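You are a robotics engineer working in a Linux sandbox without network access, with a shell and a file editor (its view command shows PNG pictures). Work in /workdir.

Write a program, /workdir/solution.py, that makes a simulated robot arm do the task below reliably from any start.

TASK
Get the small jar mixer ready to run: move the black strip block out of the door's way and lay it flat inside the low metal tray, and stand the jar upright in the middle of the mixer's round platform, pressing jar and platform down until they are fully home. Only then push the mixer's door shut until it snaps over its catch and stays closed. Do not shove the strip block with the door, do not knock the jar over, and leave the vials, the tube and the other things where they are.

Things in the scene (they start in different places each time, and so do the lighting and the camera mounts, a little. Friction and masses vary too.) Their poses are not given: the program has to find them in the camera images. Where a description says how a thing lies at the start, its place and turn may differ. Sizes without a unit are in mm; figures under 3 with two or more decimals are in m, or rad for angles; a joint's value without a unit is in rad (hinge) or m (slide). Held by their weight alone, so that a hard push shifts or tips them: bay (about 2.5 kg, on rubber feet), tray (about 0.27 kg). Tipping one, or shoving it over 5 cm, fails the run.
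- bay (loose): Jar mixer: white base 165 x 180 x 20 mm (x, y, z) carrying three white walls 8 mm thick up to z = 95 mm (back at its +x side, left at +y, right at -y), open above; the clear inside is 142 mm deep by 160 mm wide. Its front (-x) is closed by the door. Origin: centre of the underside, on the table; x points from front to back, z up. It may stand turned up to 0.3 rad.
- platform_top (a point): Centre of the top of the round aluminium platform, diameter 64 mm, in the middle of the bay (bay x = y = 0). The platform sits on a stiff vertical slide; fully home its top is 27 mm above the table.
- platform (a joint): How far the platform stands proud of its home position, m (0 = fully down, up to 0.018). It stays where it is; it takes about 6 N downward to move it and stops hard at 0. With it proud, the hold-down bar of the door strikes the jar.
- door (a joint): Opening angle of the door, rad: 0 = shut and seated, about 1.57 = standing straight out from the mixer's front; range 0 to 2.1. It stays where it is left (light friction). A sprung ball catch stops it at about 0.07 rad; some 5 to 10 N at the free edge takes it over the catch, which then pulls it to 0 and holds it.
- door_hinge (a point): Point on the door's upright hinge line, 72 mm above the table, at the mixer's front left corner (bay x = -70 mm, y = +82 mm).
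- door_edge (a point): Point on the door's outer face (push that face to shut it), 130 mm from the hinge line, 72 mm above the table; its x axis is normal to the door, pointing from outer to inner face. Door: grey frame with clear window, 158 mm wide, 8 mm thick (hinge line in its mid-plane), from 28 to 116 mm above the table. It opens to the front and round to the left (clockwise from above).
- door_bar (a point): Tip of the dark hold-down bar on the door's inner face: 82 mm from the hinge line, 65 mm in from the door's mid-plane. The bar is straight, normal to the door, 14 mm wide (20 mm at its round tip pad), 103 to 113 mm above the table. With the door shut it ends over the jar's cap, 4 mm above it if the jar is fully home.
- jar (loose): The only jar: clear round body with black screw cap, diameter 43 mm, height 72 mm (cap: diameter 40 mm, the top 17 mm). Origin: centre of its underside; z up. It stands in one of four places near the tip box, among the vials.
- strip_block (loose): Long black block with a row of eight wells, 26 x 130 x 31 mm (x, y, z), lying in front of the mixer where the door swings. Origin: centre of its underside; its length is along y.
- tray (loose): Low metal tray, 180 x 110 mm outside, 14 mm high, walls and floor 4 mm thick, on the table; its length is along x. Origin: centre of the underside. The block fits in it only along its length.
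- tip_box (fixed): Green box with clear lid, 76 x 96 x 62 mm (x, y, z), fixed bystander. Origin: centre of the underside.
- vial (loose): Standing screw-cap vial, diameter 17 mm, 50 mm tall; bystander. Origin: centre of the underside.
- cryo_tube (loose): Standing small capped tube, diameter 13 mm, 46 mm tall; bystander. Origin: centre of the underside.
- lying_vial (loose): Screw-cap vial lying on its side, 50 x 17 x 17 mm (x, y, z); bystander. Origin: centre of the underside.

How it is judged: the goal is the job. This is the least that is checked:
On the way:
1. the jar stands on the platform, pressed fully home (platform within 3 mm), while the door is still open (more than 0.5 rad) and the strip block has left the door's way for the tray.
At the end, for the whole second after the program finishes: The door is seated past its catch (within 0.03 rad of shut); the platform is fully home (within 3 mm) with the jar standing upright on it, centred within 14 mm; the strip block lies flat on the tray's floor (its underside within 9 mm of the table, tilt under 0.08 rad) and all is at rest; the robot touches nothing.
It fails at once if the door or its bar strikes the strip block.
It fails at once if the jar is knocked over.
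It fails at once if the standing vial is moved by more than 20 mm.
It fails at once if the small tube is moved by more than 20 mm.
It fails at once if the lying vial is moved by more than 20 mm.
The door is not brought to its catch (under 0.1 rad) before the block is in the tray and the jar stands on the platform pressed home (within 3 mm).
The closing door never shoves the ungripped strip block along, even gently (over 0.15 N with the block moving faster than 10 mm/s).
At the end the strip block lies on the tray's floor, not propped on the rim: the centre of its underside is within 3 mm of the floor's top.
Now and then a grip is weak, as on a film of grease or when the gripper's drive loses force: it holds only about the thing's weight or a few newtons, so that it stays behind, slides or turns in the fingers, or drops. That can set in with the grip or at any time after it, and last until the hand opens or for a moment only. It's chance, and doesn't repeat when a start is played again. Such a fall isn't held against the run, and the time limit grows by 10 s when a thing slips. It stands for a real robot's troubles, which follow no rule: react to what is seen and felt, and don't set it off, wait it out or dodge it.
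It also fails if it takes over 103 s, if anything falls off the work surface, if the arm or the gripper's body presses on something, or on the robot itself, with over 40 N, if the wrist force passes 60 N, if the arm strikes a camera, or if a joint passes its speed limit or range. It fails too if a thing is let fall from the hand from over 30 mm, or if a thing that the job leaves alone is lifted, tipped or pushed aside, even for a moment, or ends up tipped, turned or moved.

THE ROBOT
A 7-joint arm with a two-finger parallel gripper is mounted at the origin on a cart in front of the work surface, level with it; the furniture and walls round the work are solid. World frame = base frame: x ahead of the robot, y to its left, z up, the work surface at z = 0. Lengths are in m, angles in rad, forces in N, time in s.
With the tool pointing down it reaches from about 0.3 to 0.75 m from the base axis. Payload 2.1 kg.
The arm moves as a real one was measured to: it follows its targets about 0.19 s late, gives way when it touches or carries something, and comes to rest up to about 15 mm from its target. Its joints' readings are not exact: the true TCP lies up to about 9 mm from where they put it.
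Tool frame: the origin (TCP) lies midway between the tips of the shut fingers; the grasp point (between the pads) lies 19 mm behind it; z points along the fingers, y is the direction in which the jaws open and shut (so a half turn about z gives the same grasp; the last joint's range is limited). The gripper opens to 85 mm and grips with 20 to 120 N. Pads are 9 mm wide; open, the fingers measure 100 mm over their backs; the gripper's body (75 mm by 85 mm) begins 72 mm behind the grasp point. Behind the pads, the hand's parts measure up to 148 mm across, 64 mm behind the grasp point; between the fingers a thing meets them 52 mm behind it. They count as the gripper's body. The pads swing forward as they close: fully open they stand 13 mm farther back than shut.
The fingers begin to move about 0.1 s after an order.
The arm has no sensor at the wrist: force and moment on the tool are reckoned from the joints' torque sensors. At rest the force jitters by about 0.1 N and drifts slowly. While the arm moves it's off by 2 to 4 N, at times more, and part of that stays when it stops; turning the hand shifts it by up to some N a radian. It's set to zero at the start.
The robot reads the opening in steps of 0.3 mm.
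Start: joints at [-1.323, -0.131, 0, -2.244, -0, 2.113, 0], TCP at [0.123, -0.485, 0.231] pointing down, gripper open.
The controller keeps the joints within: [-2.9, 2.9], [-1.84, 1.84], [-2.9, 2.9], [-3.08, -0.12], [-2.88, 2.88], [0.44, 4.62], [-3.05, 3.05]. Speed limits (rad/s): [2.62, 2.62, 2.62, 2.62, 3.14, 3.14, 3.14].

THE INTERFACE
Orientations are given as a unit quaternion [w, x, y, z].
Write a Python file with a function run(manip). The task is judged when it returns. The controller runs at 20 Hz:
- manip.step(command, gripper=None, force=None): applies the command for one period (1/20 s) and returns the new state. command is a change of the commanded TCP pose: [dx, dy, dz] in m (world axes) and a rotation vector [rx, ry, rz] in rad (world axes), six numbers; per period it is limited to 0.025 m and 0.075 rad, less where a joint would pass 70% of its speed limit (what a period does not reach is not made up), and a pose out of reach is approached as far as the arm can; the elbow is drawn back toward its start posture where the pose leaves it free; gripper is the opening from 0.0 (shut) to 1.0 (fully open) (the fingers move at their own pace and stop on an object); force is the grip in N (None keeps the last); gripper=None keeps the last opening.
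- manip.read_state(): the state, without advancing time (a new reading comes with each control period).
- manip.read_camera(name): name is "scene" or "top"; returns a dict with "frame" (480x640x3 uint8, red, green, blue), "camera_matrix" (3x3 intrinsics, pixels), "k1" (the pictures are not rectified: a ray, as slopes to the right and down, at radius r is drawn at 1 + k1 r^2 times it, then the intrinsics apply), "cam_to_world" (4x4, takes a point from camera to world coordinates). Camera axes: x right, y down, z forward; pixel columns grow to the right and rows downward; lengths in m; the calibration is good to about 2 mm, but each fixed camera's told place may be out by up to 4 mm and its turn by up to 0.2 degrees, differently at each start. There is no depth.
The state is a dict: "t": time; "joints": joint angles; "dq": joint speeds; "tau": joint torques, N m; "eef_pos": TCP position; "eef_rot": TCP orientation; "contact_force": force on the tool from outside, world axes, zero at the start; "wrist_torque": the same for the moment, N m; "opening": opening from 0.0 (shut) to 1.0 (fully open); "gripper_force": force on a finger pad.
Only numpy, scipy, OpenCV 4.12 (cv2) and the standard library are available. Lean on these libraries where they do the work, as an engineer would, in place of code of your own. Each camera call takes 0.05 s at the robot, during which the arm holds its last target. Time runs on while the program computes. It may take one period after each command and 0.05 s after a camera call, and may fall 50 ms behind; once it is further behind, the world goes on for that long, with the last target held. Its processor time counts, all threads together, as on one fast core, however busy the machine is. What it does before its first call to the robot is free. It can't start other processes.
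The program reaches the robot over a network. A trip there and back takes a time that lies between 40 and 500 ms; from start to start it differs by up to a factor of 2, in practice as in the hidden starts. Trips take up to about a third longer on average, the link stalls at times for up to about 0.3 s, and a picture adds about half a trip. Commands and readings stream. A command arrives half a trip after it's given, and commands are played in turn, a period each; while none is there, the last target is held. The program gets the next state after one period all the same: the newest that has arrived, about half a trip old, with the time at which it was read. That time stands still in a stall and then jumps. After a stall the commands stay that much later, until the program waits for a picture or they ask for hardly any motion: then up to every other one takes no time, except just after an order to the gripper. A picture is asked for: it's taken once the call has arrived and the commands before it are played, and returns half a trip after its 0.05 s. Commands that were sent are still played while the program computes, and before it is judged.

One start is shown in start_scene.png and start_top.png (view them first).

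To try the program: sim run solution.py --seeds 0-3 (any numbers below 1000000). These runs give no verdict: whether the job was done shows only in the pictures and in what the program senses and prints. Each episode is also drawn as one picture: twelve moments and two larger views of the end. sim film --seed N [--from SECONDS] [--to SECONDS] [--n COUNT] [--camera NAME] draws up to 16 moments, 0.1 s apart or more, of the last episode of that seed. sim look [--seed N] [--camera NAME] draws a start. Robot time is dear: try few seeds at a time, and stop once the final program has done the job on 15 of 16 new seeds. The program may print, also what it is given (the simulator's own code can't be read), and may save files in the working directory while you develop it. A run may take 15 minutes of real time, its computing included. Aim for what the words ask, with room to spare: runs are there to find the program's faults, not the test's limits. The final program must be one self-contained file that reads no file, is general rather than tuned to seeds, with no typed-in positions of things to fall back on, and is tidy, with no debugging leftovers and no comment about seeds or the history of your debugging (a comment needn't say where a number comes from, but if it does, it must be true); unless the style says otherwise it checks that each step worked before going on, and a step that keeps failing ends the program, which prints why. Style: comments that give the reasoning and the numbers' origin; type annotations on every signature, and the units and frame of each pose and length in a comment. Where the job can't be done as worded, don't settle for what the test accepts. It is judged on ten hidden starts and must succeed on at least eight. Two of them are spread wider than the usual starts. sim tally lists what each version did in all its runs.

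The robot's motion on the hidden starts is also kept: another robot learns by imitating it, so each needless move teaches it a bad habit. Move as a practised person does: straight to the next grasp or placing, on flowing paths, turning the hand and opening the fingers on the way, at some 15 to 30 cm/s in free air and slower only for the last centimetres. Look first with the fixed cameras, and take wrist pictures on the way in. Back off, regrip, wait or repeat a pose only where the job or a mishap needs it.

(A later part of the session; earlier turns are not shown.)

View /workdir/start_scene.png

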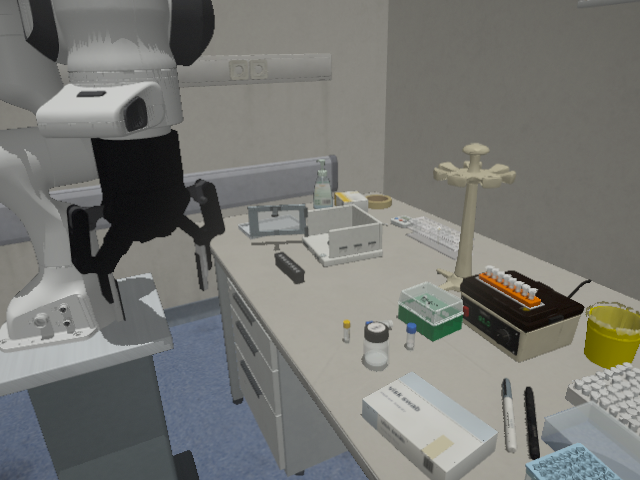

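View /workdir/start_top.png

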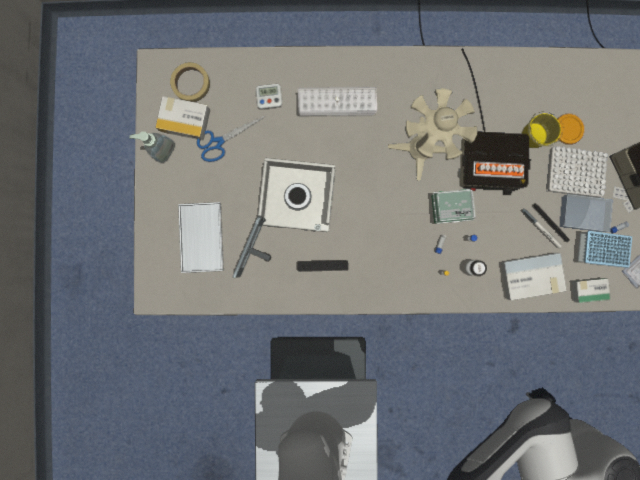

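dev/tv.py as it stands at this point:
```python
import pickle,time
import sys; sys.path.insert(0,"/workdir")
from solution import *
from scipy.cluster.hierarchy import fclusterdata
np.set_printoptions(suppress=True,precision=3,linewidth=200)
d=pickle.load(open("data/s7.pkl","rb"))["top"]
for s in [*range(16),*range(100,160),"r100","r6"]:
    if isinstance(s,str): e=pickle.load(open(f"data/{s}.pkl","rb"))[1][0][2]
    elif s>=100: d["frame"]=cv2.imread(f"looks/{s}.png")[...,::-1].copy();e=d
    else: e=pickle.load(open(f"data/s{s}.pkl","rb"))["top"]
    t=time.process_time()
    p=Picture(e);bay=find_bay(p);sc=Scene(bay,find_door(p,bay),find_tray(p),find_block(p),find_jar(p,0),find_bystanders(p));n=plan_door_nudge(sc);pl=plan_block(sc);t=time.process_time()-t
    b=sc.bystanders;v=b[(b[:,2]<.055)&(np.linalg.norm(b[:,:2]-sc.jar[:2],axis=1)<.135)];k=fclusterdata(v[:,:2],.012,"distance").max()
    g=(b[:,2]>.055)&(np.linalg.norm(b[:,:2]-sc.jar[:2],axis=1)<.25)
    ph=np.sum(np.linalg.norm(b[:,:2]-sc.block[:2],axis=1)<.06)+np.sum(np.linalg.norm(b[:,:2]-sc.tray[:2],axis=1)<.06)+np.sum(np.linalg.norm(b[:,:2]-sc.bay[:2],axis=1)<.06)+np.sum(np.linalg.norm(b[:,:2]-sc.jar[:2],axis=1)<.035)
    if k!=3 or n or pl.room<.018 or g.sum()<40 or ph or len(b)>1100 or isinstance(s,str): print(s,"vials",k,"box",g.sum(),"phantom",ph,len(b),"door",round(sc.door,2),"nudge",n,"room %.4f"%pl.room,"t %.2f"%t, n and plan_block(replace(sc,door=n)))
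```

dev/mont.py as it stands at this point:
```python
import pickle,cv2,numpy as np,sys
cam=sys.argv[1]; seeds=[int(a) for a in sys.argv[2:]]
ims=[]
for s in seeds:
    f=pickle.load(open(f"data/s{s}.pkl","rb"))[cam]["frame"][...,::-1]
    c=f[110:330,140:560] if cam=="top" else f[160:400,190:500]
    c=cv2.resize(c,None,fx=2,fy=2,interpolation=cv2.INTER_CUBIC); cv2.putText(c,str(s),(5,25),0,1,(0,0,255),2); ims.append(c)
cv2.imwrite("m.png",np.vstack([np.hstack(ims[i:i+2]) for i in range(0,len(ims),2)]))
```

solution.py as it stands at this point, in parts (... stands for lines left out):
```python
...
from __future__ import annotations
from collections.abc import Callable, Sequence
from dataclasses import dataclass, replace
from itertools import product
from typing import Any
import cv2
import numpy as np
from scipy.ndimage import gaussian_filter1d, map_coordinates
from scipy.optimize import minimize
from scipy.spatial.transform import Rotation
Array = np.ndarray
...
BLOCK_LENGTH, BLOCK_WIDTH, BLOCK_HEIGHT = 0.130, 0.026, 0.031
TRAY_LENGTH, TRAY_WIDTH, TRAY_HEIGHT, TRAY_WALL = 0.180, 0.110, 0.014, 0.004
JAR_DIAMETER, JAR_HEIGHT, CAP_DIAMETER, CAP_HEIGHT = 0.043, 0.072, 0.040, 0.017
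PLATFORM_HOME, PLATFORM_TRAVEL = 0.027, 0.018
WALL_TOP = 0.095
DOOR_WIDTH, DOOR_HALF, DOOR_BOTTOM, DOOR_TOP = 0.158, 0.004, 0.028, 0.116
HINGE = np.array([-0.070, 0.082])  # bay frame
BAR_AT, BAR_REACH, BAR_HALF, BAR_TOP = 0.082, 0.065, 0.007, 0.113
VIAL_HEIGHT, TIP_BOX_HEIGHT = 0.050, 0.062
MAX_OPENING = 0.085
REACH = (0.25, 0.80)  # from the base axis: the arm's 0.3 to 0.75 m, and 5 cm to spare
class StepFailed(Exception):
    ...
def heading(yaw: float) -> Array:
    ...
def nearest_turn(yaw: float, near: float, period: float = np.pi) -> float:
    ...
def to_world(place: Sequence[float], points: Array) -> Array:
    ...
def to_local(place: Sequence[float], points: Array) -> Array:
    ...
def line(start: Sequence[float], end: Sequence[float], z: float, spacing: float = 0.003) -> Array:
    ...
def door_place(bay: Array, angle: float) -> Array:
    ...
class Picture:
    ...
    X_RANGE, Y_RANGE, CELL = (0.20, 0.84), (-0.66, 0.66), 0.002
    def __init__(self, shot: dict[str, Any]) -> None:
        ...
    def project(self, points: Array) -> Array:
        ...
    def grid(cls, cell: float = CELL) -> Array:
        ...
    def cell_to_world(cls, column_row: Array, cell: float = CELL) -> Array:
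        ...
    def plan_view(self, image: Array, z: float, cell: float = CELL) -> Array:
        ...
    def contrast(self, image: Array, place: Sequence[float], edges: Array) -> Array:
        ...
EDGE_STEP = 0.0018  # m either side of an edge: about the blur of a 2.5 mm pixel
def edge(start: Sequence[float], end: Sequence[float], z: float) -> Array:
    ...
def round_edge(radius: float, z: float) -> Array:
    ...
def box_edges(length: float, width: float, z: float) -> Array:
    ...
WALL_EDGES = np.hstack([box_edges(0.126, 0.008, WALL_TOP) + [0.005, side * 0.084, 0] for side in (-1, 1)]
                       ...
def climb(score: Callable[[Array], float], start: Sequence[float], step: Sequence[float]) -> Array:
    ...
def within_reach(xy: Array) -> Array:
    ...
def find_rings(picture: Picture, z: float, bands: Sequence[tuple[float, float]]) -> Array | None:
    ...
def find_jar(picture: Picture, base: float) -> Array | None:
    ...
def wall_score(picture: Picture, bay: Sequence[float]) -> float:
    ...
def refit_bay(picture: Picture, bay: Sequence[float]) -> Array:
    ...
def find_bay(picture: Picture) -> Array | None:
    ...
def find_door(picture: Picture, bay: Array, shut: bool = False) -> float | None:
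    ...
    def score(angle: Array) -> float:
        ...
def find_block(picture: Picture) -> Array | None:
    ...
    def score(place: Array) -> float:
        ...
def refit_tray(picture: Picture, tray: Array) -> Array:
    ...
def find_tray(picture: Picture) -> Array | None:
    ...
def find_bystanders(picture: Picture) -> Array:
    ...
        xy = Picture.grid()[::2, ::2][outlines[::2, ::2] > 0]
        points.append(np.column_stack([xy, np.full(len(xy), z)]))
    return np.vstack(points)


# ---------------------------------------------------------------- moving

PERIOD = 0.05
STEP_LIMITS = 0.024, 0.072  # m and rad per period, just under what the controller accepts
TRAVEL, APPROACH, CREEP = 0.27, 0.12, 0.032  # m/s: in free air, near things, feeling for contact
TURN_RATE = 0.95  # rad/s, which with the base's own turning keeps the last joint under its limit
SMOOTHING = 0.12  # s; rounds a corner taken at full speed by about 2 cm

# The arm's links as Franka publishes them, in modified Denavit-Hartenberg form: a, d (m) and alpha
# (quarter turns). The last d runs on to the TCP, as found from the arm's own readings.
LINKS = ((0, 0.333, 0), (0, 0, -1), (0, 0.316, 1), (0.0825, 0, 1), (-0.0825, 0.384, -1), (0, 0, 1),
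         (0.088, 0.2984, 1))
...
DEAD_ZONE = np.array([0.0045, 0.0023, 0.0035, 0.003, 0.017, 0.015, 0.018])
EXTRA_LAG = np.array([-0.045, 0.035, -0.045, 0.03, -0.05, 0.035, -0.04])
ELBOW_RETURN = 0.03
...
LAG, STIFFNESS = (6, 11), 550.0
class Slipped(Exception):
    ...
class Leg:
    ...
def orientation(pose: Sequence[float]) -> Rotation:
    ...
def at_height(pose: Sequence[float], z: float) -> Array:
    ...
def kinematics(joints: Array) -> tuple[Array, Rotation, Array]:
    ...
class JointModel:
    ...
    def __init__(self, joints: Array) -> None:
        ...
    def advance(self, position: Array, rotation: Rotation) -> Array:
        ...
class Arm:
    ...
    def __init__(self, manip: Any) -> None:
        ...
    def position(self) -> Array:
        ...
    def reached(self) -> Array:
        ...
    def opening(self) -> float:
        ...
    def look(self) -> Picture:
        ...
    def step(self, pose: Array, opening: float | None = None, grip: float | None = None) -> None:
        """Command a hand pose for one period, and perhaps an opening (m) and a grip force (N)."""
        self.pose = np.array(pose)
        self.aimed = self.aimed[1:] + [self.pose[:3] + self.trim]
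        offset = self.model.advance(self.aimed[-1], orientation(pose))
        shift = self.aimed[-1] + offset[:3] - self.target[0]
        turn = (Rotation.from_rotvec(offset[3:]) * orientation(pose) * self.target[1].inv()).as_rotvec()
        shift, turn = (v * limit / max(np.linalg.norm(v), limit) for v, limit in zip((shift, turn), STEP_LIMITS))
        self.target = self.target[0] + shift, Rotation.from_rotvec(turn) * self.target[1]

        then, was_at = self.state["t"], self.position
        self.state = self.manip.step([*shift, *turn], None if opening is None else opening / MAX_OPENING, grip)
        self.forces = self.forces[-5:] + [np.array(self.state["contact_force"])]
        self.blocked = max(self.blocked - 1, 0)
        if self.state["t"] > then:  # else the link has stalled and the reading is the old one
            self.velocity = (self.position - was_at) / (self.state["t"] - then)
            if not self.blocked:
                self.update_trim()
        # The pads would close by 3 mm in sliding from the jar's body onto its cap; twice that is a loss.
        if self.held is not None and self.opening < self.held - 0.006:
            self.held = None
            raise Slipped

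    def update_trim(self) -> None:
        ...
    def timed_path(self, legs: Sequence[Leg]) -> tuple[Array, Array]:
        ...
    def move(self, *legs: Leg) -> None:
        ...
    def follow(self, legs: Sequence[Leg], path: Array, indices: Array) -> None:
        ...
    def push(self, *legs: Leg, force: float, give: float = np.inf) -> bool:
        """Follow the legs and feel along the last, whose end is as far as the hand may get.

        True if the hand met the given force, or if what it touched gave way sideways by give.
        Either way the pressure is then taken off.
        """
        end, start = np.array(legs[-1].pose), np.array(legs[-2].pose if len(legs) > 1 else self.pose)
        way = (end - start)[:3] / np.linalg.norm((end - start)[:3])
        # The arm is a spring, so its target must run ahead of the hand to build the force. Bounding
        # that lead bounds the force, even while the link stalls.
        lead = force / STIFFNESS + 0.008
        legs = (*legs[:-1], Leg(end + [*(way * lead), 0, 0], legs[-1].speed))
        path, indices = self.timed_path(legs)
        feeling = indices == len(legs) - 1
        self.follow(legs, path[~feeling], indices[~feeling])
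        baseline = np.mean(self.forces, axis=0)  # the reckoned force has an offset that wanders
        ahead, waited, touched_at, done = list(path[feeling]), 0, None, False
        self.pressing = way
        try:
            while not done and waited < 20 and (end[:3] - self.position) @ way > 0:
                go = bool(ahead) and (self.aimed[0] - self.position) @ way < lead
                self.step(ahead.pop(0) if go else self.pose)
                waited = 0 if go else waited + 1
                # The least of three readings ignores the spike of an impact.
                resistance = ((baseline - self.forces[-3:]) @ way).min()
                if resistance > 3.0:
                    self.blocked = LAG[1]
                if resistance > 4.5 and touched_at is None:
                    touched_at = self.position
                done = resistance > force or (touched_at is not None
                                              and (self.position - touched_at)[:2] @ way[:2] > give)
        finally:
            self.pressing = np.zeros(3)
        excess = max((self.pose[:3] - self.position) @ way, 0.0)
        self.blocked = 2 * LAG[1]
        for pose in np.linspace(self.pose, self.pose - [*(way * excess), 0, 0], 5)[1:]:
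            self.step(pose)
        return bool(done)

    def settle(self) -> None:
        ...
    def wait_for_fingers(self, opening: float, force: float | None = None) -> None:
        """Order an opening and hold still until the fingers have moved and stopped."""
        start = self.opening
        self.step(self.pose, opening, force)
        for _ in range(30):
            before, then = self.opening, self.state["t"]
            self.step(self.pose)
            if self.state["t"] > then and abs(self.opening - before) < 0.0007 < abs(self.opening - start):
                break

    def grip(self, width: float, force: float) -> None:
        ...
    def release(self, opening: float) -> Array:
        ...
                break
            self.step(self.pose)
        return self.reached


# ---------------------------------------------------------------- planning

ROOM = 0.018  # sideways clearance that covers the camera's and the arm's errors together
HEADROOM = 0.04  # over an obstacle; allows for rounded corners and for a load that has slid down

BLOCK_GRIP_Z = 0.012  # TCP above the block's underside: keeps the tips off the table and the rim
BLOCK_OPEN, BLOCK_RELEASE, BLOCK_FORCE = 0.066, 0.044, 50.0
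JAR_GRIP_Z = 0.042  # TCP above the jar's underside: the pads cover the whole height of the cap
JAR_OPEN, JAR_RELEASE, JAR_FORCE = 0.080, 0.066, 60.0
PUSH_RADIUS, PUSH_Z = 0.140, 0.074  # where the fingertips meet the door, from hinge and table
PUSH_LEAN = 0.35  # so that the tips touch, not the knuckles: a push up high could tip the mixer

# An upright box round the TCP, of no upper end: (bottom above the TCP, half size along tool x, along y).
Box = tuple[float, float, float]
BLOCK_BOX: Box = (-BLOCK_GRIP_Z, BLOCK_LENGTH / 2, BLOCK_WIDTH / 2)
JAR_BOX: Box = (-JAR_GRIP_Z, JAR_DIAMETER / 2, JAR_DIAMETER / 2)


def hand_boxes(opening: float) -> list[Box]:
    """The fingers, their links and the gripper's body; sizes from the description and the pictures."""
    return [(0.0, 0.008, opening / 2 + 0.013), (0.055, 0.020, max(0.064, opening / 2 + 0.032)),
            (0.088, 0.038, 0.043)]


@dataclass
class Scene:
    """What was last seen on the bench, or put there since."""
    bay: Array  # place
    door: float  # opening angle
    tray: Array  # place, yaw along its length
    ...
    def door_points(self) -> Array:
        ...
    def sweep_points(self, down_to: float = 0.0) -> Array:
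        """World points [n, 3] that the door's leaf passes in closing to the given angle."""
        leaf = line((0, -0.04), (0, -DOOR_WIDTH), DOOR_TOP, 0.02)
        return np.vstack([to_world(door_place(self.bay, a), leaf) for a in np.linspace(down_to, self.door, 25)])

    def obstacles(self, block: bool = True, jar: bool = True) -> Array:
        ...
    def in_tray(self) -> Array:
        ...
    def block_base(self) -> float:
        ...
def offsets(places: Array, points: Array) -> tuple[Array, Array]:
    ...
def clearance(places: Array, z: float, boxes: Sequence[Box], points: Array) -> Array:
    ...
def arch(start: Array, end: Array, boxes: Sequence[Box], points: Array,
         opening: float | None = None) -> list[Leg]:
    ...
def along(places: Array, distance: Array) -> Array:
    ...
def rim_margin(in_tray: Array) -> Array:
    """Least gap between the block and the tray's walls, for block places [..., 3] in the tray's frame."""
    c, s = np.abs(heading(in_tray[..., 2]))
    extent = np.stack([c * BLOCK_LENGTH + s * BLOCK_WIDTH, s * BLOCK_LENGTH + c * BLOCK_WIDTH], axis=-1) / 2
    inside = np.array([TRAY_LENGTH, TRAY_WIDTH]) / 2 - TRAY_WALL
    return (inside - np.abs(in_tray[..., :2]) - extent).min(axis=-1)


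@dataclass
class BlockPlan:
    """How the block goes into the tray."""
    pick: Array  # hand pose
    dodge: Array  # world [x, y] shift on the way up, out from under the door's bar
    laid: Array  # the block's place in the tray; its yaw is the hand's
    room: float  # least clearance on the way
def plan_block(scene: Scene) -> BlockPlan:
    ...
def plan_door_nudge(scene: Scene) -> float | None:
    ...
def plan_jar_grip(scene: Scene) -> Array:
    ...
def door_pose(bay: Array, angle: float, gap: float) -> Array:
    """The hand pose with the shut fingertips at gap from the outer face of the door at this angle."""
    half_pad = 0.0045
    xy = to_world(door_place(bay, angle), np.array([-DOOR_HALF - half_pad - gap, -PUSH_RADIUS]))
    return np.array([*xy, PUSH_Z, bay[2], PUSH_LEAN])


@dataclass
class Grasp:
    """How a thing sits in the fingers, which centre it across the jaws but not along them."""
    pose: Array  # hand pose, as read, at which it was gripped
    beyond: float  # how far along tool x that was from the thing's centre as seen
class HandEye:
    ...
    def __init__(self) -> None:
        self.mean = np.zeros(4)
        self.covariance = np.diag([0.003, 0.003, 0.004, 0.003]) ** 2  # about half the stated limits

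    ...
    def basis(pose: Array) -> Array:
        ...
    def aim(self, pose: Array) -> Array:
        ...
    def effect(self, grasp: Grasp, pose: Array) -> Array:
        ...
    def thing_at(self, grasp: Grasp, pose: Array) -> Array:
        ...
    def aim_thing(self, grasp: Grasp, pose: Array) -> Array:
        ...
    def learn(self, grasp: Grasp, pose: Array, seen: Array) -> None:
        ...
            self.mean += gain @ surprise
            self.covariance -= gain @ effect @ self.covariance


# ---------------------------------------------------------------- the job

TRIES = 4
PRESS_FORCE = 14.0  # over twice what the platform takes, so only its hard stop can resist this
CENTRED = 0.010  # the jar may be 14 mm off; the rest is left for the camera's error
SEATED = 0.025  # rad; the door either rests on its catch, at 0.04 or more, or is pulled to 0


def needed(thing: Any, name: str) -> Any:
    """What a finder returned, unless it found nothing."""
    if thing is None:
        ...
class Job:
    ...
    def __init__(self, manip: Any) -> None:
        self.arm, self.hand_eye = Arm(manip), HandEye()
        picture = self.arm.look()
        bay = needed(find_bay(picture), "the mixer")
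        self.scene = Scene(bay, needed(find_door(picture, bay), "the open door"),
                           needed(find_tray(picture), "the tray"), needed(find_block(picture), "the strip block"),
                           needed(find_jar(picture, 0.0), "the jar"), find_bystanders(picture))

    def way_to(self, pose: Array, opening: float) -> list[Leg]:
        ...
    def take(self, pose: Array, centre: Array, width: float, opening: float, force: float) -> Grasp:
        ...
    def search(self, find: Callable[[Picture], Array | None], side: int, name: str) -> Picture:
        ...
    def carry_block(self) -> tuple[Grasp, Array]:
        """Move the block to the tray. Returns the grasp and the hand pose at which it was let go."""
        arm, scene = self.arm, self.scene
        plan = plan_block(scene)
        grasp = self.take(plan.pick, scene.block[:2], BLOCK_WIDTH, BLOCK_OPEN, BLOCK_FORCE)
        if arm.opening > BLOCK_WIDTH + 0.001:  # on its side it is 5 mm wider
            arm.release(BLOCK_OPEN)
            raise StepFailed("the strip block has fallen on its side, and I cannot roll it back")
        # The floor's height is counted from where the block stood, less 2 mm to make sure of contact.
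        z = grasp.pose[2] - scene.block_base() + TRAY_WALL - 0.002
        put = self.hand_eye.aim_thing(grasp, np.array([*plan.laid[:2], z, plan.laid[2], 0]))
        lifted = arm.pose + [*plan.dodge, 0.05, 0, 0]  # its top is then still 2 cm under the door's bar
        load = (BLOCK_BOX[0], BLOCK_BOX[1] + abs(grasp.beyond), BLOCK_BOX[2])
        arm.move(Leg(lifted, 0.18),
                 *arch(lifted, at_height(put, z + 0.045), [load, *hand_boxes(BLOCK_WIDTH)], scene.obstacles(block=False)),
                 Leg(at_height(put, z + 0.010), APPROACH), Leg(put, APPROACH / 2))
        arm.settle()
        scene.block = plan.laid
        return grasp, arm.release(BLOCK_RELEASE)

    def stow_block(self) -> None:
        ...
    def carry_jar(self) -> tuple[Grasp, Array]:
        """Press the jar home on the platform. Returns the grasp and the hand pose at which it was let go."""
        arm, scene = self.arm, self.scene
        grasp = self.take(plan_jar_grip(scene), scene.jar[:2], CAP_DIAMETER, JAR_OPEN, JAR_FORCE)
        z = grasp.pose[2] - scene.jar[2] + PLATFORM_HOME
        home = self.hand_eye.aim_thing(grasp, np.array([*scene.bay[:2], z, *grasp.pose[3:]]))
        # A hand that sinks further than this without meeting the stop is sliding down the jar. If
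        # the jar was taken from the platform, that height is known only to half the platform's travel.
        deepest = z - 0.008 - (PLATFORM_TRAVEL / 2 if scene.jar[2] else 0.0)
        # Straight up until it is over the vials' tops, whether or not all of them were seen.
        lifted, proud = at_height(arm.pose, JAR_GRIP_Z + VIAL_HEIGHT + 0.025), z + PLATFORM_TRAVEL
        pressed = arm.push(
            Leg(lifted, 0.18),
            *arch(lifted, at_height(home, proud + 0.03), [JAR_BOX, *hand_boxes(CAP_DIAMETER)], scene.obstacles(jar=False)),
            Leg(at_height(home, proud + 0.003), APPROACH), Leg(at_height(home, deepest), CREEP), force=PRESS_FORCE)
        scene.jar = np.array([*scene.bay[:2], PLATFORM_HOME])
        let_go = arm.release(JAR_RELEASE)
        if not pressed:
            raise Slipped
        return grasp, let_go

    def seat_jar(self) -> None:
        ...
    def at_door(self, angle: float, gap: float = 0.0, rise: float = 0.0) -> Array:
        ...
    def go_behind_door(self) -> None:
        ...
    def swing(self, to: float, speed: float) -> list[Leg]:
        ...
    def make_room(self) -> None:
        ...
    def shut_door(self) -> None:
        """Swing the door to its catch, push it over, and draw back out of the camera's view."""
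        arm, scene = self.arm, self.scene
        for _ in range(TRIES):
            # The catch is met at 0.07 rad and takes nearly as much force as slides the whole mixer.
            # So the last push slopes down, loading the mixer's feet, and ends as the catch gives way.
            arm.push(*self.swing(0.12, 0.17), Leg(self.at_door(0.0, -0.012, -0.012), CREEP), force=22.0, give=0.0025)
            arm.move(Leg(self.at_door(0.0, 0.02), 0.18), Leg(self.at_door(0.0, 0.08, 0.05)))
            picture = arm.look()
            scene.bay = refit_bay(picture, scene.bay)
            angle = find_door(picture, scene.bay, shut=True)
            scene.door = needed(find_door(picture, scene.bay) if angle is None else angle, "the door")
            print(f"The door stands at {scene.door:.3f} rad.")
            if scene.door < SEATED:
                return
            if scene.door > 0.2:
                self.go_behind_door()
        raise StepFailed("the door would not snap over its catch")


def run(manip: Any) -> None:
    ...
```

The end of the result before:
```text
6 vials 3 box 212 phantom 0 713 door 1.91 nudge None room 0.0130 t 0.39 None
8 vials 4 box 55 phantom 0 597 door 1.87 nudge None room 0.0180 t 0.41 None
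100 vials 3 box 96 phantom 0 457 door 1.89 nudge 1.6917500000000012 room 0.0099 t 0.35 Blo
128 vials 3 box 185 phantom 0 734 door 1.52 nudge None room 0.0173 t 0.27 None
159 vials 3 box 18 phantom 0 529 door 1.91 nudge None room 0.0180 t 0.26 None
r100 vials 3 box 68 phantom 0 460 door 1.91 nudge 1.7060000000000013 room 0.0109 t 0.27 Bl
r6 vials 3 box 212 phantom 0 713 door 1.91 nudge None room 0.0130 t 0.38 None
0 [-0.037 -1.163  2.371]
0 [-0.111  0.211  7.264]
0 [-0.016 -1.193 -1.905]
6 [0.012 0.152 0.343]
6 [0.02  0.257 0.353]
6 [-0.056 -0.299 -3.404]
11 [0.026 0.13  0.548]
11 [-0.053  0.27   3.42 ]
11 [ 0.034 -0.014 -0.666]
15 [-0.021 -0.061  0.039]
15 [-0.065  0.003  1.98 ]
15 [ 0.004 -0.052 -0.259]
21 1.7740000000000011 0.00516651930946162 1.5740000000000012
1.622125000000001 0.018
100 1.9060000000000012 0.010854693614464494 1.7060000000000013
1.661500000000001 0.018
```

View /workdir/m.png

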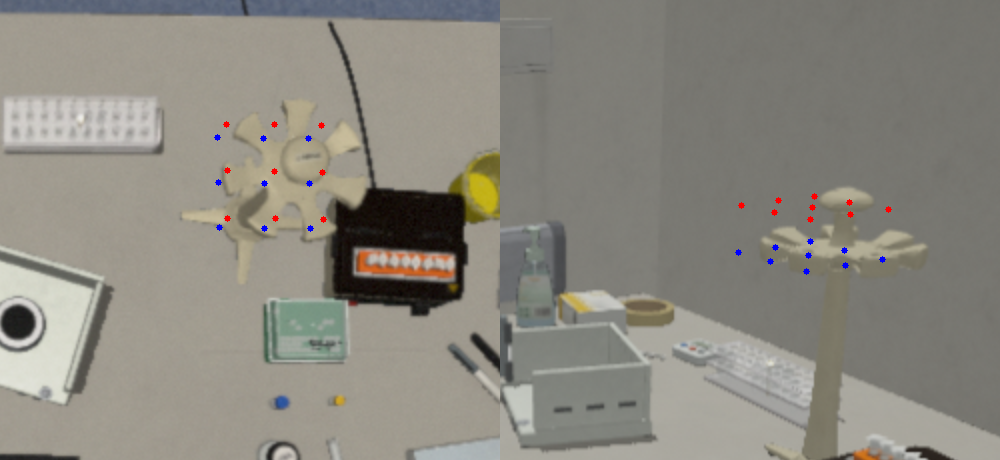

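```bash
cd /workdir; wc solution.py; awk 'length>110{print FILENAME": "FNR": "length}' solution.py; sed -n 1,330p solution.py
```

```text
 1013  7027 53977 solution.py
solution.py: 191: 114
solution.py: 449: 113
solution.py: 453: 111
solution.py: 625: 112
solution.py: 835: 114
solution.py: 882: 122
solution.py: 928: 123
solution.py: 929: 115
solution.py: 990: 117
"""Get the jar mixer ready: strip block into the tray, jar pressed home, door shut.

Everything is located in the top camera's picture, the grasps are chosen for clearance, and each
step is checked by touch and by a new picture before the next one begins.

Units are m, rad, N and s. Poses are in the world (= robot base) frame unless a comment says
otherwise. A "place" is [x, y, yaw] of a thing's origin on the table. A "hand pose" is
[x, y, z, yaw, lean] of the TCP: yaw is the heading of tool x (the jaws open across it), lean swings
the fingertips from straight down toward that heading.
"""
from __future__ import annotations

from collections.abc import Callable, Sequence
from dataclasses import dataclass, replace
from itertools import product
from typing import Any

import cv2
import numpy as np
from scipy.ndimage import gaussian_filter1d, map_coordinates
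from scipy.optimize import minimize
from scipy.spatial.transform import Rotation

Array = np.ndarray

# Sizes from the task description, m.
BLOCK_LENGTH, BLOCK_WIDTH, BLOCK_HEIGHT = 0.130, 0.026, 0.031
TRAY_LENGTH, TRAY_WIDTH, TRAY_HEIGHT, TRAY_WALL = 0.180, 0.110, 0.014, 0.004
JAR_DIAMETER, JAR_HEIGHT, CAP_DIAMETER, CAP_HEIGHT = 0.043, 0.072, 0.040, 0.017
PLATFORM_HOME, PLATFORM_TRAVEL = 0.027, 0.018
WALL_TOP = 0.095
DOOR_WIDTH, DOOR_HALF, DOOR_BOTTOM, DOOR_TOP = 0.158, 0.004, 0.028, 0.116
HINGE = np.array([-0.070, 0.082])  # bay frame
BAR_AT, BAR_REACH, BAR_HALF, BAR_TOP = 0.082, 0.065, 0.007, 0.113
VIAL_HEIGHT, TIP_BOX_HEIGHT = 0.050, 0.062
MAX_OPENING = 0.085
REACH = (0.25, 0.80)  # from the base axis: the arm's 0.3 to 0.75 m, and 5 cm to spare


class StepFailed(Exception):
    """A step cannot be done; the message says why."""


# ---------------------------------------------------------------- geometry

def heading(yaw: float) -> Array:
    """Horizontal unit vector [x, y] at the given yaw."""
    return np.array([np.cos(yaw), np.sin(yaw)])


def nearest_turn(yaw: float, near: float, period: float = np.pi) -> float:
    """The angle equal to yaw, give or take whole periods, that lies closest to near."""
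    return near + (yaw - near + period / 2) % period - period / 2


def to_world(place: Sequence[float], points: Array) -> Array:
    """Points [..., 2 or 3] given in the frame of a place, in the world frame."""
    c, s = heading(place[2])
    out = np.array(points, float)
    out[..., :2] = out[..., :2] @ np.array([[c, s], [-s, c]]) + np.asarray(place[:2])
    return out


def to_local(place: Sequence[float], points: Array) -> Array:
    """World points [..., 2 or 3] in the frame of a place."""
    c, s = heading(place[2])
    out = np.array(points, float)
    out[..., :2] = (out[..., :2] - np.asarray(place[:2])) @ np.array([[c, -s], [s, c]])
    return out


def line(start: Sequence[float], end: Sequence[float], z: float, spacing: float = 0.003) -> Array:
    """Points [n, 3] at height z, evenly spread from one [x, y] to another."""
    count = max(2, round(float(np.linalg.norm(np.subtract(end, start))) / spacing) + 1)
    return np.linspace([*start, z], [*end, z], count)


def door_place(bay: Array, angle: float) -> Array:
    """The door's frame: origin on the hinge, x from outer to inner face, the leaf along -y."""
    return np.array([*to_world(bay, HINGE), bay[2] - angle])


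# ---------------------------------------------------------------- seeing

class Picture:
    """One camera frame, with the means to look things up in it by world position."""

    # The mapped part of the bench (x and y ranges, m) covers all that the arm can reach on it.
    X_RANGE, Y_RANGE, CELL = (0.20, 0.84), (-0.66, 0.66), 0.002

    def __init__(self, shot: dict[str, Any]) -> None:
        self.colour = shot["frame"].astype(np.float32)
        self.intrinsics, self.k1 = shot["camera_matrix"], shot["k1"]
        self.axes, self.origin = shot["cam_to_world"][:3, :3], shot["cam_to_world"][:3, 3]
        # Brightness is counted in units of the bare bench, so that thresholds hold in any light.
        grey = self.colour.mean(axis=2)
        self.grey = grey / np.median(self.plan_view(grey, 0.0, cell=0.02))
        # The bench is warmer in tone than the metal things on it, and shadows leave the tone alone.
        red, _, blue = cv2.split(cv2.GaussianBlur(self.colour, (0, 0), 0.6))
        self.warmth = (red - blue) / (red + blue + 20)

    def project(self, points: Array) -> Array:
        """Pixels [..., (column, row)] at which world points [..., 3] are drawn."""
        ray = (points - self.origin) @ self.axes
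        slope = ray[..., :2] / ray[..., 2:]
        slope = slope * (1 + self.k1 * (slope[..., :1] ** 2 + slope[..., 1:] ** 2))
        return slope * np.diag(self.intrinsics)[:2] + self.intrinsics[:2, 2]

    @classmethod
    def grid(cls, cell: float = CELL) -> Array:
        """World [x, y] of each cell of a plan view; rows run along x, columns along y."""
        axes = np.arange(*cls.X_RANGE, cell), np.arange(*cls.Y_RANGE, cell)
        return np.stack(np.meshgrid(*axes, indexing="ij"), axis=-1)

    @classmethod
    def cell_to_world(cls, column_row: Array, cell: float = CELL) -> Array:
        """World [..., (x, y)] of plan view coordinates as OpenCV gives them."""
        return np.asarray(column_row)[..., ::-1] * cell + [cls.X_RANGE[0], cls.Y_RANGE[0]]

    def plan_view(self, image: Array, z: float, cell: float = CELL) -> Array:
        """The image redrawn to scale on the level plane at height z."""
        xy = self.grid(cell)
        pixels = self.project(np.dstack([xy, np.full(xy.shape[:2], z)])).astype(np.float32)
        return cv2.remap(image, pixels, None, cv2.INTER_LINEAR, borderMode=cv2.BORDER_REPLICATE)

    def contrast(self, image: Array, place: Sequence[float], edges: Array) -> Array:
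        """The image's rise from inside to outside at each sample pair [2, n, 3] of a thing's edges."""
        pixels = self.project(to_world(place, edges))
        inside, outside = map_coordinates(image, [pixels[..., 1], pixels[..., 0]], order=1, mode="nearest")
        return outside - inside


EDGE_STEP = 0.0018  # m either side of an edge: about the blur of a 2.5 mm pixel


def edge(start: Sequence[float], end: Sequence[float], z: float) -> Array:
    """Sample pairs [2, n, 3] across a straight edge, whose inside lies left of its direction."""
    along = np.subtract(end, start) / np.linalg.norm(np.subtract(end, start))
    step = EDGE_STEP * np.array([along[1], -along[0], 0.0])
    points = line(start, end, z)
    return np.stack([points - step, points + step])


def round_edge(radius: float, z: float) -> Array:
    """Sample pairs [2, n, 3] across a circle about the origin."""
    ring = heading(np.linspace(0, 2 * np.pi, 48, endpoint=False)).T
    return np.stack([np.column_stack([ring * r, np.full(len(ring), z)])
                     for r in (radius - EDGE_STEP, radius + EDGE_STEP)])


def box_edges(length: float, width: float, z: float) -> Array:
    """Sample pairs [2, n, 3] across a centred rectangle whose length lies along x."""
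    corners = np.array([[-1, -1], [1, -1], [1, 1], [-1, 1]]) * [length / 2, width / 2]
    return np.hstack([edge(corners[i - 1], corners[i], z) for i in range(4)])


# Bay frame: both borders of the top of each wall, as sized in the description.
WALL_EDGES = np.hstack([box_edges(0.126, 0.008, WALL_TOP) + [0.005, side * 0.084, 0] for side in (-1, 1)]
                       + [box_edges(0.008, 0.176, WALL_TOP) + [0.075, 0, 0]])


def climb(score: Callable[[Array], float], start: Sequence[float], step: Sequence[float]) -> Array:
    """The local maximum of score near start; step is the size of the first move in each value."""
    origin, scale = np.array(start, float), np.array(step)
    simplex = np.vstack([np.zeros(len(scale)), np.eye(len(scale))])
    best = minimize(lambda u: -score(origin + u * scale), simplex[0], method="Nelder-Mead",
                    options={"initial_simplex": simplex, "xatol": 0.05, "fatol": np.inf})
    return origin + best.x * scale


def within_reach(xy: Array) -> Array:
    """Whether the arm can work at world [..., (x, y)]."""
    distance = np.linalg.norm(xy, axis=-1)
    return (distance > REACH[0]) & (distance < REACH[1])


def find_rings(picture: Picture, z: float, bands: Sequence[tuple[float, float]]) -> Array | None:
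    """World [x, y] of a round pattern at height z, given as (outer radius, brightness) bands."""
    radii, shades = np.array(bands).T
    half = int(radii[-1] / Picture.CELL)
    distance = np.hypot(*np.mgrid[-half:half + 1, -half:half + 1]) * Picture.CELL
    pattern = shades[np.minimum(np.searchsorted(radii, distance), len(radii) - 1)]
    pattern = cv2.GaussianBlur(pattern.astype(np.float32), (0, 0), 0.7)
    view = np.pad(picture.plan_view(picture.grey, z), half, mode="edge")
    match = cv2.matchTemplate(view, pattern, cv2.TM_CCOEFF_NORMED) * within_reach(Picture.grid())
    _, best, _, where = cv2.minMaxLoc(match)
    if best < 0.6:
        return None
    # Each band's border but the last is an edge of known sign.
    borders = [(round_edge(r, z), np.sign(rise)) for r, rise in zip(radii, np.diff(shades))]
    return climb(lambda xy: sum(sign * picture.contrast(picture.grey, [*xy, 0], e).mean() for e, sign in borders),
                 Picture.cell_to_world(where), [0.001, 0.001])


def find_jar(picture: Picture, base: float) -> Array | None:
    """World [x, y, z] of the jar standing at height base, by its black cap with a white label."""
    bands = [(0.015, 1.2), (CAP_DIAMETER / 2, 0.3), (0.024, 1.0)]  # the label's size is measured
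    centre = find_rings(picture, base + JAR_HEIGHT, bands)
    return None if centre is None else np.array([*centre, base])


def wall_score(picture: Picture, bay: Sequence[float]) -> float:
    """How well the bright tops of the mixer's three walls show for the given place."""
    return float(np.tanh(-picture.contrast(picture.grey, bay, WALL_EDGES) / 0.3).mean())


def refit_bay(picture: Picture, bay: Sequence[float]) -> Array:
    """The mixer's place, from a guess that is good to a few mm."""
    return climb(lambda place: wall_score(picture, place), bay, [0.001, 0.001, 0.01])


def find_bay(picture: Picture) -> Array | None:
    """The mixer's place: its middle from the platform's black mat, its yaw from the walls."""
    # The mat's size is measured from the pictures; round it lies the platform's bright border.
    centre = find_rings(picture, PLATFORM_HOME + PLATFORM_TRAVEL / 2, [(0.0225, 0.2), (0.030, 1.2)])
    if centre is None:
        return None
    # Less than an eighth of a turn either way, so that the square outline cannot mislead.
    places = [[*centre, yaw] for yaw in np.arange(-0.7, 0.7, 0.02)]
    return refit_bay(picture, max(places, key=lambda place: wall_score(picture, place)))


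def find_door(picture: Picture, bay: Array, shut: bool = False) -> float | None:
    """The door's opening angle, from the outline of its leaf and bar.

    Open, it is told from the bench and from shadows mainly by its tone; shut or nearly so, it is
    told from the mixer's white base by its darkness.
    """
    if shut:
        image, angles, least = picture.grey, np.arange(-0.05, 0.5, 0.012), 0.1
    else:
        image, angles, least = picture.warmth + 0.03 * picture.grey, np.arange(0.4, 2.2, 0.012), 0.008
    # Door frame: the bar's sides and the far half of its round pad.
    pad = round_edge(0.010, BAR_TOP)
    bar = [edge((0.012, -BAR_AT - BAR_HALF), (0.046, -BAR_AT - BAR_HALF), BAR_TOP),
           edge((0.046, -BAR_AT + BAR_HALF), (0.012, -BAR_AT + BAR_HALF), BAR_TOP),
           pad[:, pad[0, :, 0] > 0] + [BAR_REACH - 0.009, -BAR_AT, 0]]
    # The outline of a face is its top border if it looks away from the camera, else its lowest.
    outlines = {
        inner_seen: np.hstack(bar + [
            edge((DOOR_HALF, -0.150), (DOOR_HALF, -0.020), DOOR_BOTTOM if inner_seen else DOOR_TOP),
            edge((-DOOR_HALF, -0.020), (-DOOR_HALF, -0.150), DOOR_TOP if inner_seen else DOOR_BOTTOM)])
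        for inner_seen in (False, True)}

    def score(angle: Array) -> float:
        door = door_place(bay, angle[0])
        outline = outlines[bool(to_local(door, picture.origin)[0] > 0)]
        return picture.contrast(image, door, outline).mean()

    angle = climb(score, max(angles[:, None], key=score), [0.006])
    return float(angle[0]) if score(angle) > least else None


def find_block(picture: Picture) -> Array | None:
    """The strip block's place, as a dark rectangle of its size; yaw is along its length."""
    z = BLOCK_HEIGHT * 0.6  # its outline is partly the top's and partly the underside's
    view = picture.plan_view(picture.grey, z)
    # The block shows at 0.15 to 0.45 of the bench's brightness, depending on the light. Where the
    # door's bar or the like runs into it, dropping all that is under 22 mm wide parts the two.
    masks = [np.uint8(view < level) for level in (0.3, 0.4, 0.5, 0.6)]
    disc = cv2.getStructuringElement(cv2.MORPH_ELLIPSE, (11, 11))
    places = []
    for mask in masks + [cv2.morphologyEx(mask, cv2.MORPH_OPEN, disc) for mask in masks]:
        for outline in cv2.findContours(mask, cv2.RETR_LIST, cv2.CHAIN_APPROX_SIMPLE)[0]:
            box = cv2.minAreaRect(outline)
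            width, length = np.sort(box[1]) * Picture.CELL
            filled = cv2.contourArea(outline) > 0.7 * box[1][0] * box[1][1]
            if filled and abs(length - BLOCK_LENGTH) < 0.02 and 0.019 < width < 0.042:
                corners = Picture.cell_to_world(cv2.boxPoints(box))
                side = max(np.diff(corners[:3], axis=0), key=np.linalg.norm)
                places.append(np.array([*corners.mean(axis=0), np.arctan2(side[1], side[0])]))
    places = [place for place in places if within_reach(place[:2])]
    if not places:
        return None
    edges = box_edges(BLOCK_LENGTH, BLOCK_WIDTH + 0.001, z)

    def score(place: Array) -> float:
        return picture.contrast(picture.grey, place, edges).mean()

    return climb(score, max(places, key=score), [0.001, 0.001, 0.01])


def refit_tray(picture: Picture, tray: Array) -> Array:
    """The tray's place, from a guess that is good to a few mm."""
    # A little of the walls' sides shows beyond the outline.
    edges = box_edges(TRAY_LENGTH + 0.001, TRAY_WIDTH + 0.002, TRAY_HEIGHT / 2)
    return climb(lambda place: picture.contrast(picture.warmth, place, edges).clip(-0.05, 0.05).mean(),
                 tray, [0.002, 0.002, 0.02])


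def find_tray(picture: Picture) -> Array | None:
    """The tray's place, as a cool rectangle of its size on the warm bench; yaw is along its length."""
    z, cell = TRAY_HEIGHT / 2, 0.005
    view = picture.plan_view(picture.warmth, z, cell)
    size, length, width = view.shape[::-1], round(TRAY_LENGTH / cell), round(TRAY_WIDTH / cell)
    reach = np.float32(within_reach(Picture.grid(cell)))
    best, coarse = 0.0, np.zeros(3)
    for yaw in np.arange(-np.pi / 2, np.pi / 2, 0.06):
        turn = cv2.getRotationMatrix2D((size[0] / 2, size[1] / 2), -np.degrees(yaw), 1.0)
        turned = cv2.warpAffine(view, turn, size, borderMode=cv2.BORDER_REPLICATE)
        # Steps in tone are capped, so that a faint but unbroken rim counts for more than bold clutter.
        step_x, step_y = (np.clip(cv2.Sobel(turned, -1, dx, 1 - dx) / 4, -0.03, 0.03) for dx in (0, 1))
        ends, sides = cv2.blur(step_x, (width, 1)), cv2.blur(step_y, (1, length))
        rim = [way * np.roll(ends, -way * length // 2, 0) for way in (-1, 1)]
        rim += [way * np.roll(sides, -way * width // 2, 1) for way in (-1, 1)]
        score = (sum(rim) / 4 + np.minimum.reduce(rim)) / 2 * cv2.warpAffine(reach, turn, size)
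        _, value, _, where = cv2.minMaxLoc(score)
        if value > best:
            centre = Picture.cell_to_world(cv2.invertAffineTransform(turn) @ [*where, 1], cell)
            best, coarse = value, np.array([*centre, yaw])
    return refit_tray(picture, coarse) if best > 0.008 else None


def find_bystanders(picture: Picture) -> Array:
    """World points [n, 3] on the tops of the vials and the tip box, found by their strong colours."""
    # Colours are taken relative to the bench's, which cancels the tint of the light.
    colour = picture.colour / np.median(picture.plan_view(picture.colour, 0.0, cell=0.02), axis=(0, 1))
    green = (colour[..., 1] > 1.1 * colour[..., 0]) & (colour[..., 1] > colour[..., 2]) & (picture.grey > 0.3)
    caps = (colour.max(axis=2) > 1.85 * colour.min(axis=2)) & (picture.grey > 0.25)
    points, kernel = [], np.ones((3, 3))
    for mask, z in ((caps, VIAL_HEIGHT), (green, TIP_BOX_HEIGHT)):
        patches = cv2.morphologyEx(picture.plan_view(np.uint8(mask), z), cv2.MORPH_OPEN, kernel)
        outlines = cv2.morphologyEx(patches, cv2.MORPH_GRADIENT, kernel)
        xy = Picture.grid()[::2, ::2][outlines[::2, ::2] > 0]
        points.append(np.column_stack([xy, np.full(len(xy), z)]))
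    return np.vstack(points)


# ---------------------------------------------------------------- moving
```

```bash
cd /workdir; python3 - <<'E'
s=open("solution.py").read()
def r(a,b):
    global s
    assert a in s,a
    s=s.replace(a,b)
r("JAR_DIAMETER, JAR_HEIGHT, CAP_DIAMETER, CAP_HEIGHT = 0.043, 0.072, 0.040, 0.017","JAR_DIAMETER, JAR_HEIGHT, CAP_DIAMETER = 0.043, 0.072, 0.040")
r("# Sizes from the task description, m.","# Sizes from the task description, m; heights are above the table.")
r("# bay frame\nBAR","# [x, y] in the bay's frame\nBAR")
r("# from the base axis: the","# m from the base axis: the")
r('''def nearest_turn(yaw: float, near: float, period: float = np.pi) -> float:
    """The angle equal to yaw, give or take whole periods, that lies closest to near."""
    return near + (yaw - near + period / 2) % period - period / 2''','''def nearest_turn(yaw: float, near: float) -> float:
    """The angle equal to yaw, give or take half turns, that lies closest to near."""
    return near + (yaw - near + np.pi / 2) % np.pi - np.pi / 2''')
r('''    along = np.subtract(end, start) / np.linalg.norm(np.subtract(end, start))
    step = EDGE_STEP * np.array([along[1], -along[0], 0.0])''','''    dx, dy = np.subtract(end, start) / np.linalg.norm(np.subtract(end, start))
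    step = EDGE_STEP * np.array([dy, -dx, 0.0])''')
r("# Bay frame: both borders of the top of each wall, as sized in the description.","# Bay frame, m: both borders of the top of each wall. Sizes are from the description, the walls' place\n# along x from the pictures.")
r("    if best < 0.6:\n","    if best < 0.6:  # the real things correlate at about 0.8 or better\n")
r('''    return climb(lambda xy: sum(sign * picture.contrast(picture.grey, [*xy, 0], e).mean() for e, sign in borders),
                 Picture.cell_to_world(where), [0.001, 0.001])''','''
    def score(xy: Array) -> float:
        return sum(sign * picture.contrast(picture.grey, [*xy, 0], edges).mean() for edges, sign in borders)

    return climb(score, Picture.cell_to_world(where), [0.001, 0.001])''')
r('''    if shut:
        image,''','''    # The least contrast accepted is about half of what the faintest door shows.
    if shut:
        image,''')
r('''        shift, turn = (v * limit / max(np.linalg.norm(v), limit) for v, limit in zip((shift, turn), STEP_LIMITS))
''','''        shift *= MAX_SHIFT / max(np.linalg.norm(shift), MAX_SHIFT)
        turn *= MAX_TURN / max(np.linalg.norm(turn), MAX_TURN)
''')
r("STEP_LIMITS = 0.024, 0.072 ","MAX_SHIFT, MAX_TURN = 0.024, 0.072 ")
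r("PERIOD = 0.05\n","PERIOD = 0.05  # s\n")
r('''        self.state = self.manip.step([*shift, *turn], None if opening is None else opening / MAX_OPENING, grip)
''','''        order = None if opening is None else opening / MAX_OPENING
        self.state = self.manip.step([*shift, *turn], order, grip)
''')
r('''if self.state["t"] > then and abs(self.opening - before)''','''if self.state["t"] > then + PERIOD / 2 and abs(self.opening - before)''')
r('''        return np.vstack([to_world(door_place(self.bay, a), leaf) for a in np.linspace(down_to, self.door, 25)])''','''        angles = np.linspace(down_to, self.door, 25)
        return np.vstack([to_world(door_place(self.bay, angle), leaf) for angle in angles])''')
r('''                           needed(find_tray(picture), "the tray"), needed(find_block(picture), "the strip block"),
''','''                           needed(find_tray(picture), "the tray"),
                           needed(find_block(picture), "the strip block"),
''')
r('''        arm.move(Leg(lifted, 0.18),
                 *arch(lifted, at_height(put, z + 0.045), [load, *hand_boxes(BLOCK_WIDTH)], scene.obstacles(block=False)),
                 Leg(at_height(put, z + 0.010), APPROACH), Leg(put, APPROACH / 2))''','''        across = arch(lifted, at_height(put, z + 0.045), [load, *hand_boxes(BLOCK_WIDTH)],
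                      scene.obstacles(block=False))
        arm.move(Leg(lifted, BRISK), *across, Leg(at_height(put, z + 0.010), APPROACH), Leg(put, APPROACH / 2))''')
r('''        pressed = arm.push(
            Leg(lifted, 0.18),
            *arch(lifted, at_height(home, proud + 0.03), [JAR_BOX, *hand_boxes(CAP_DIAMETER)], scene.obstacles(jar=False)),
            Leg(at_height(home, proud + 0.003), APPROACH), Leg(at_height(home, deepest), CREEP), force=PRESS_FORCE)''','''        across = arch(lifted, at_height(home, proud + 0.03), [JAR_BOX, *hand_boxes(CAP_DIAMETER)],
                      scene.obstacles(jar=False))
        pressed = arm.push(Leg(lifted, BRISK), *across, Leg(at_height(home, proud + 0.003), APPROACH),
                           Leg(at_height(home, deepest), CREEP), force=PRESS_FORCE)''')
r('''            arm.push(*self.swing(0.12, 0.17), Leg(self.at_door(0.0, -0.012, -0.012), CREEP), force=22.0, give=0.0025)''','''            beyond = self.at_door(0.0, gap=-0.012, rise=-0.012)
            arm.push(*self.swing(0.12, BRISK), Leg(beyond, CREEP), force=DOOR_FORCE, give=CATCH_GIVE)''')
s=s.replace(", 0.18)",", BRISK)")
r('''TRAVEL, APPROACH, CREEP = 0.27, 0.12, 0.032  # m/s: in free air, near things, feeling for contact''','''# m/s: in free air, lifting or swinging the door, closing in on a thing, feeling for contact.
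TRAVEL, BRISK, APPROACH, CREEP = 0.27, 0.175, 0.12, 0.032''')
r('''PRESS_FORCE = 14.0  # over twice what the platform takes, so only its hard stop can resist this
CENTRED = 0.010  # the jar''','''PRESS_FORCE = 14.0  # N; over twice what the platform takes, so only its hard stop can resist this
DOOR_FORCE = 22.0  # N along the sloping push; the catch takes up to about 13 N at the fingertips
CATCH_GIVE = 0.0025  # m at the fingertips; by then the door is over the catch and is pulled in
CENTRED = 0.010  # m; the jar''')
r("if arm.opening > BLOCK_WIDTH + 0.001:  # on its side it is 5 mm wider",'''# Upright, a firm grip reads 2 mm under the block's width; on its side it is 5 mm wider.
        if arm.opening > BLOCK_WIDTH + 0.001 and arm.state["gripper_force"] > BLOCK_FORCE / 2:''')
a=s.index("ROOM = 0.018"); b=s.index("# An upright box round")
s=s[:a]+'''ROOM = 0.018  # m; sideways clearance that covers the camera's and the arm's errors together
HEADROOM = 0.04  # m over an obstacle; allows for rounded corners and for a load that has slid down

BLOCK_GRIP_Z = 0.012  # m, TCP above the block's underside: keeps the tips off the table and the rim
JAR_GRIP_Z = 0.042  # m, TCP above the jar's underside: the pads cover the whole height of the cap
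BLOCK_OPEN, JAR_OPEN = 0.066, 0.080  # m; 20 mm to spare on each side when coming down
BLOCK_RELEASE, JAR_RELEASE = 0.044, 0.066  # m; narrower, as the tray's and the mixer's walls are near
BLOCK_FORCE, JAR_FORCE = 50.0, 60.0  # N; the jar's grip must also carry the press, some 20 N
PUSH_RADIUS, PUSH_Z = 0.140, 0.074  # m; where the fingertips meet the door, from hinge and table
PUSH_LEAN = 0.35  # rad; so that the tips touch, not the knuckles: a push up high could tip the mixer

'''+s[b:]
r("# An upright box round the TCP, of no upper end: (bottom above the TCP, half size along tool x, along y).","# An upright box round the TCP with no upper end, m: (bottom above the TCP, half size along tool x,\n# half size along tool y).")
r("    door: float  # opening angle\n","    door: float  # opening angle, rad\n")
r("    room: float  # least clearance on the way","    room: float  # least clearance on the way, m")
r("    laid: Array  # the block's place in the tray; its yaw is the hand's","    laid: Array  # the block's world place once in the tray; its yaw is the hand's")
r("    beyond: float  # how far along","    beyond: float  # m; how far along")
r("** 2  # about half the stated limits","** 2  # m^2; about half the stated limits")
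r("        self.mean = np.zeros(4)\n","        self.mean = np.zeros(4)  # m: world x, world y, round the base axis, away from it\n")
r('''        """Follow the legs and feel along the last, whose end is as far as the hand may get.

        True if the hand met the given force, or if what it touched gave way sideways by give.''','''        """Follow the legs and feel along the last, whose end is as far as the hand may get.

        True if the hand met force (N), or if what it touched gave way sideways by give (m).''')
r("                if resistance > 3.0:\n","                if resistance > 3.0:  # N; in a slow move the reading wanders by about 2\n")
open("solution.py","w").write(s)
E
awk 'length>112{print FNR": "length}' solution.py
cat > dev/t4.py <<'E'
import pickle,sys,glob; sys.path.insert(0,"/workdir")
from solution import *
np.set_printoptions(suppress=True,precision=3,linewidth=200)
def see(e):
    p=Picture(e);bay=find_bay(p);b=find_block(p);t=find_tray(p)
    return np.r_[bay[:2],find_door(p,bay)*.15,b[:2],t[:2],find_jar(p,0)[:2]]
d=pickle.load(open("data/s7.pkl","rb"))["top"];rng=np.random.default_rng(0);bad=0
for s in [*range(16),*range(100,160)]:
    e={**d,"frame":cv2.imread(f"looks/{s}.png")[...,::-1].copy()} if s>=100 else pickle.load(open(f"data/s{s}.pkl","rb"))["top"]
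    a=see(e)
    for g in (.55,1.3):
        f=np.clip(e["frame"]*g*rng.uniform(.92,1.08,3)+rng.normal(0,2,e["frame"].shape),0,255).astype(np.uint8)
        try: err=np.abs(see({**e,"frame":f})-a)*1000
        except Exception as x: err=np.array([99.]);print(repr(x))
        if err.max()>3: print(s,g,err);bad+=1
print("bad",bad)
E
python3 dev/t4.py
```

```text
562: 119
0 1.3 [  0.105   0.067   0.169   0.003   0.009  90.669 622.939   0.006   0.035]
128 1.3 [  0.052   0.143   1.069   0.009   0.024  90.368 543.284   0.019   0.025]
bad 2
```

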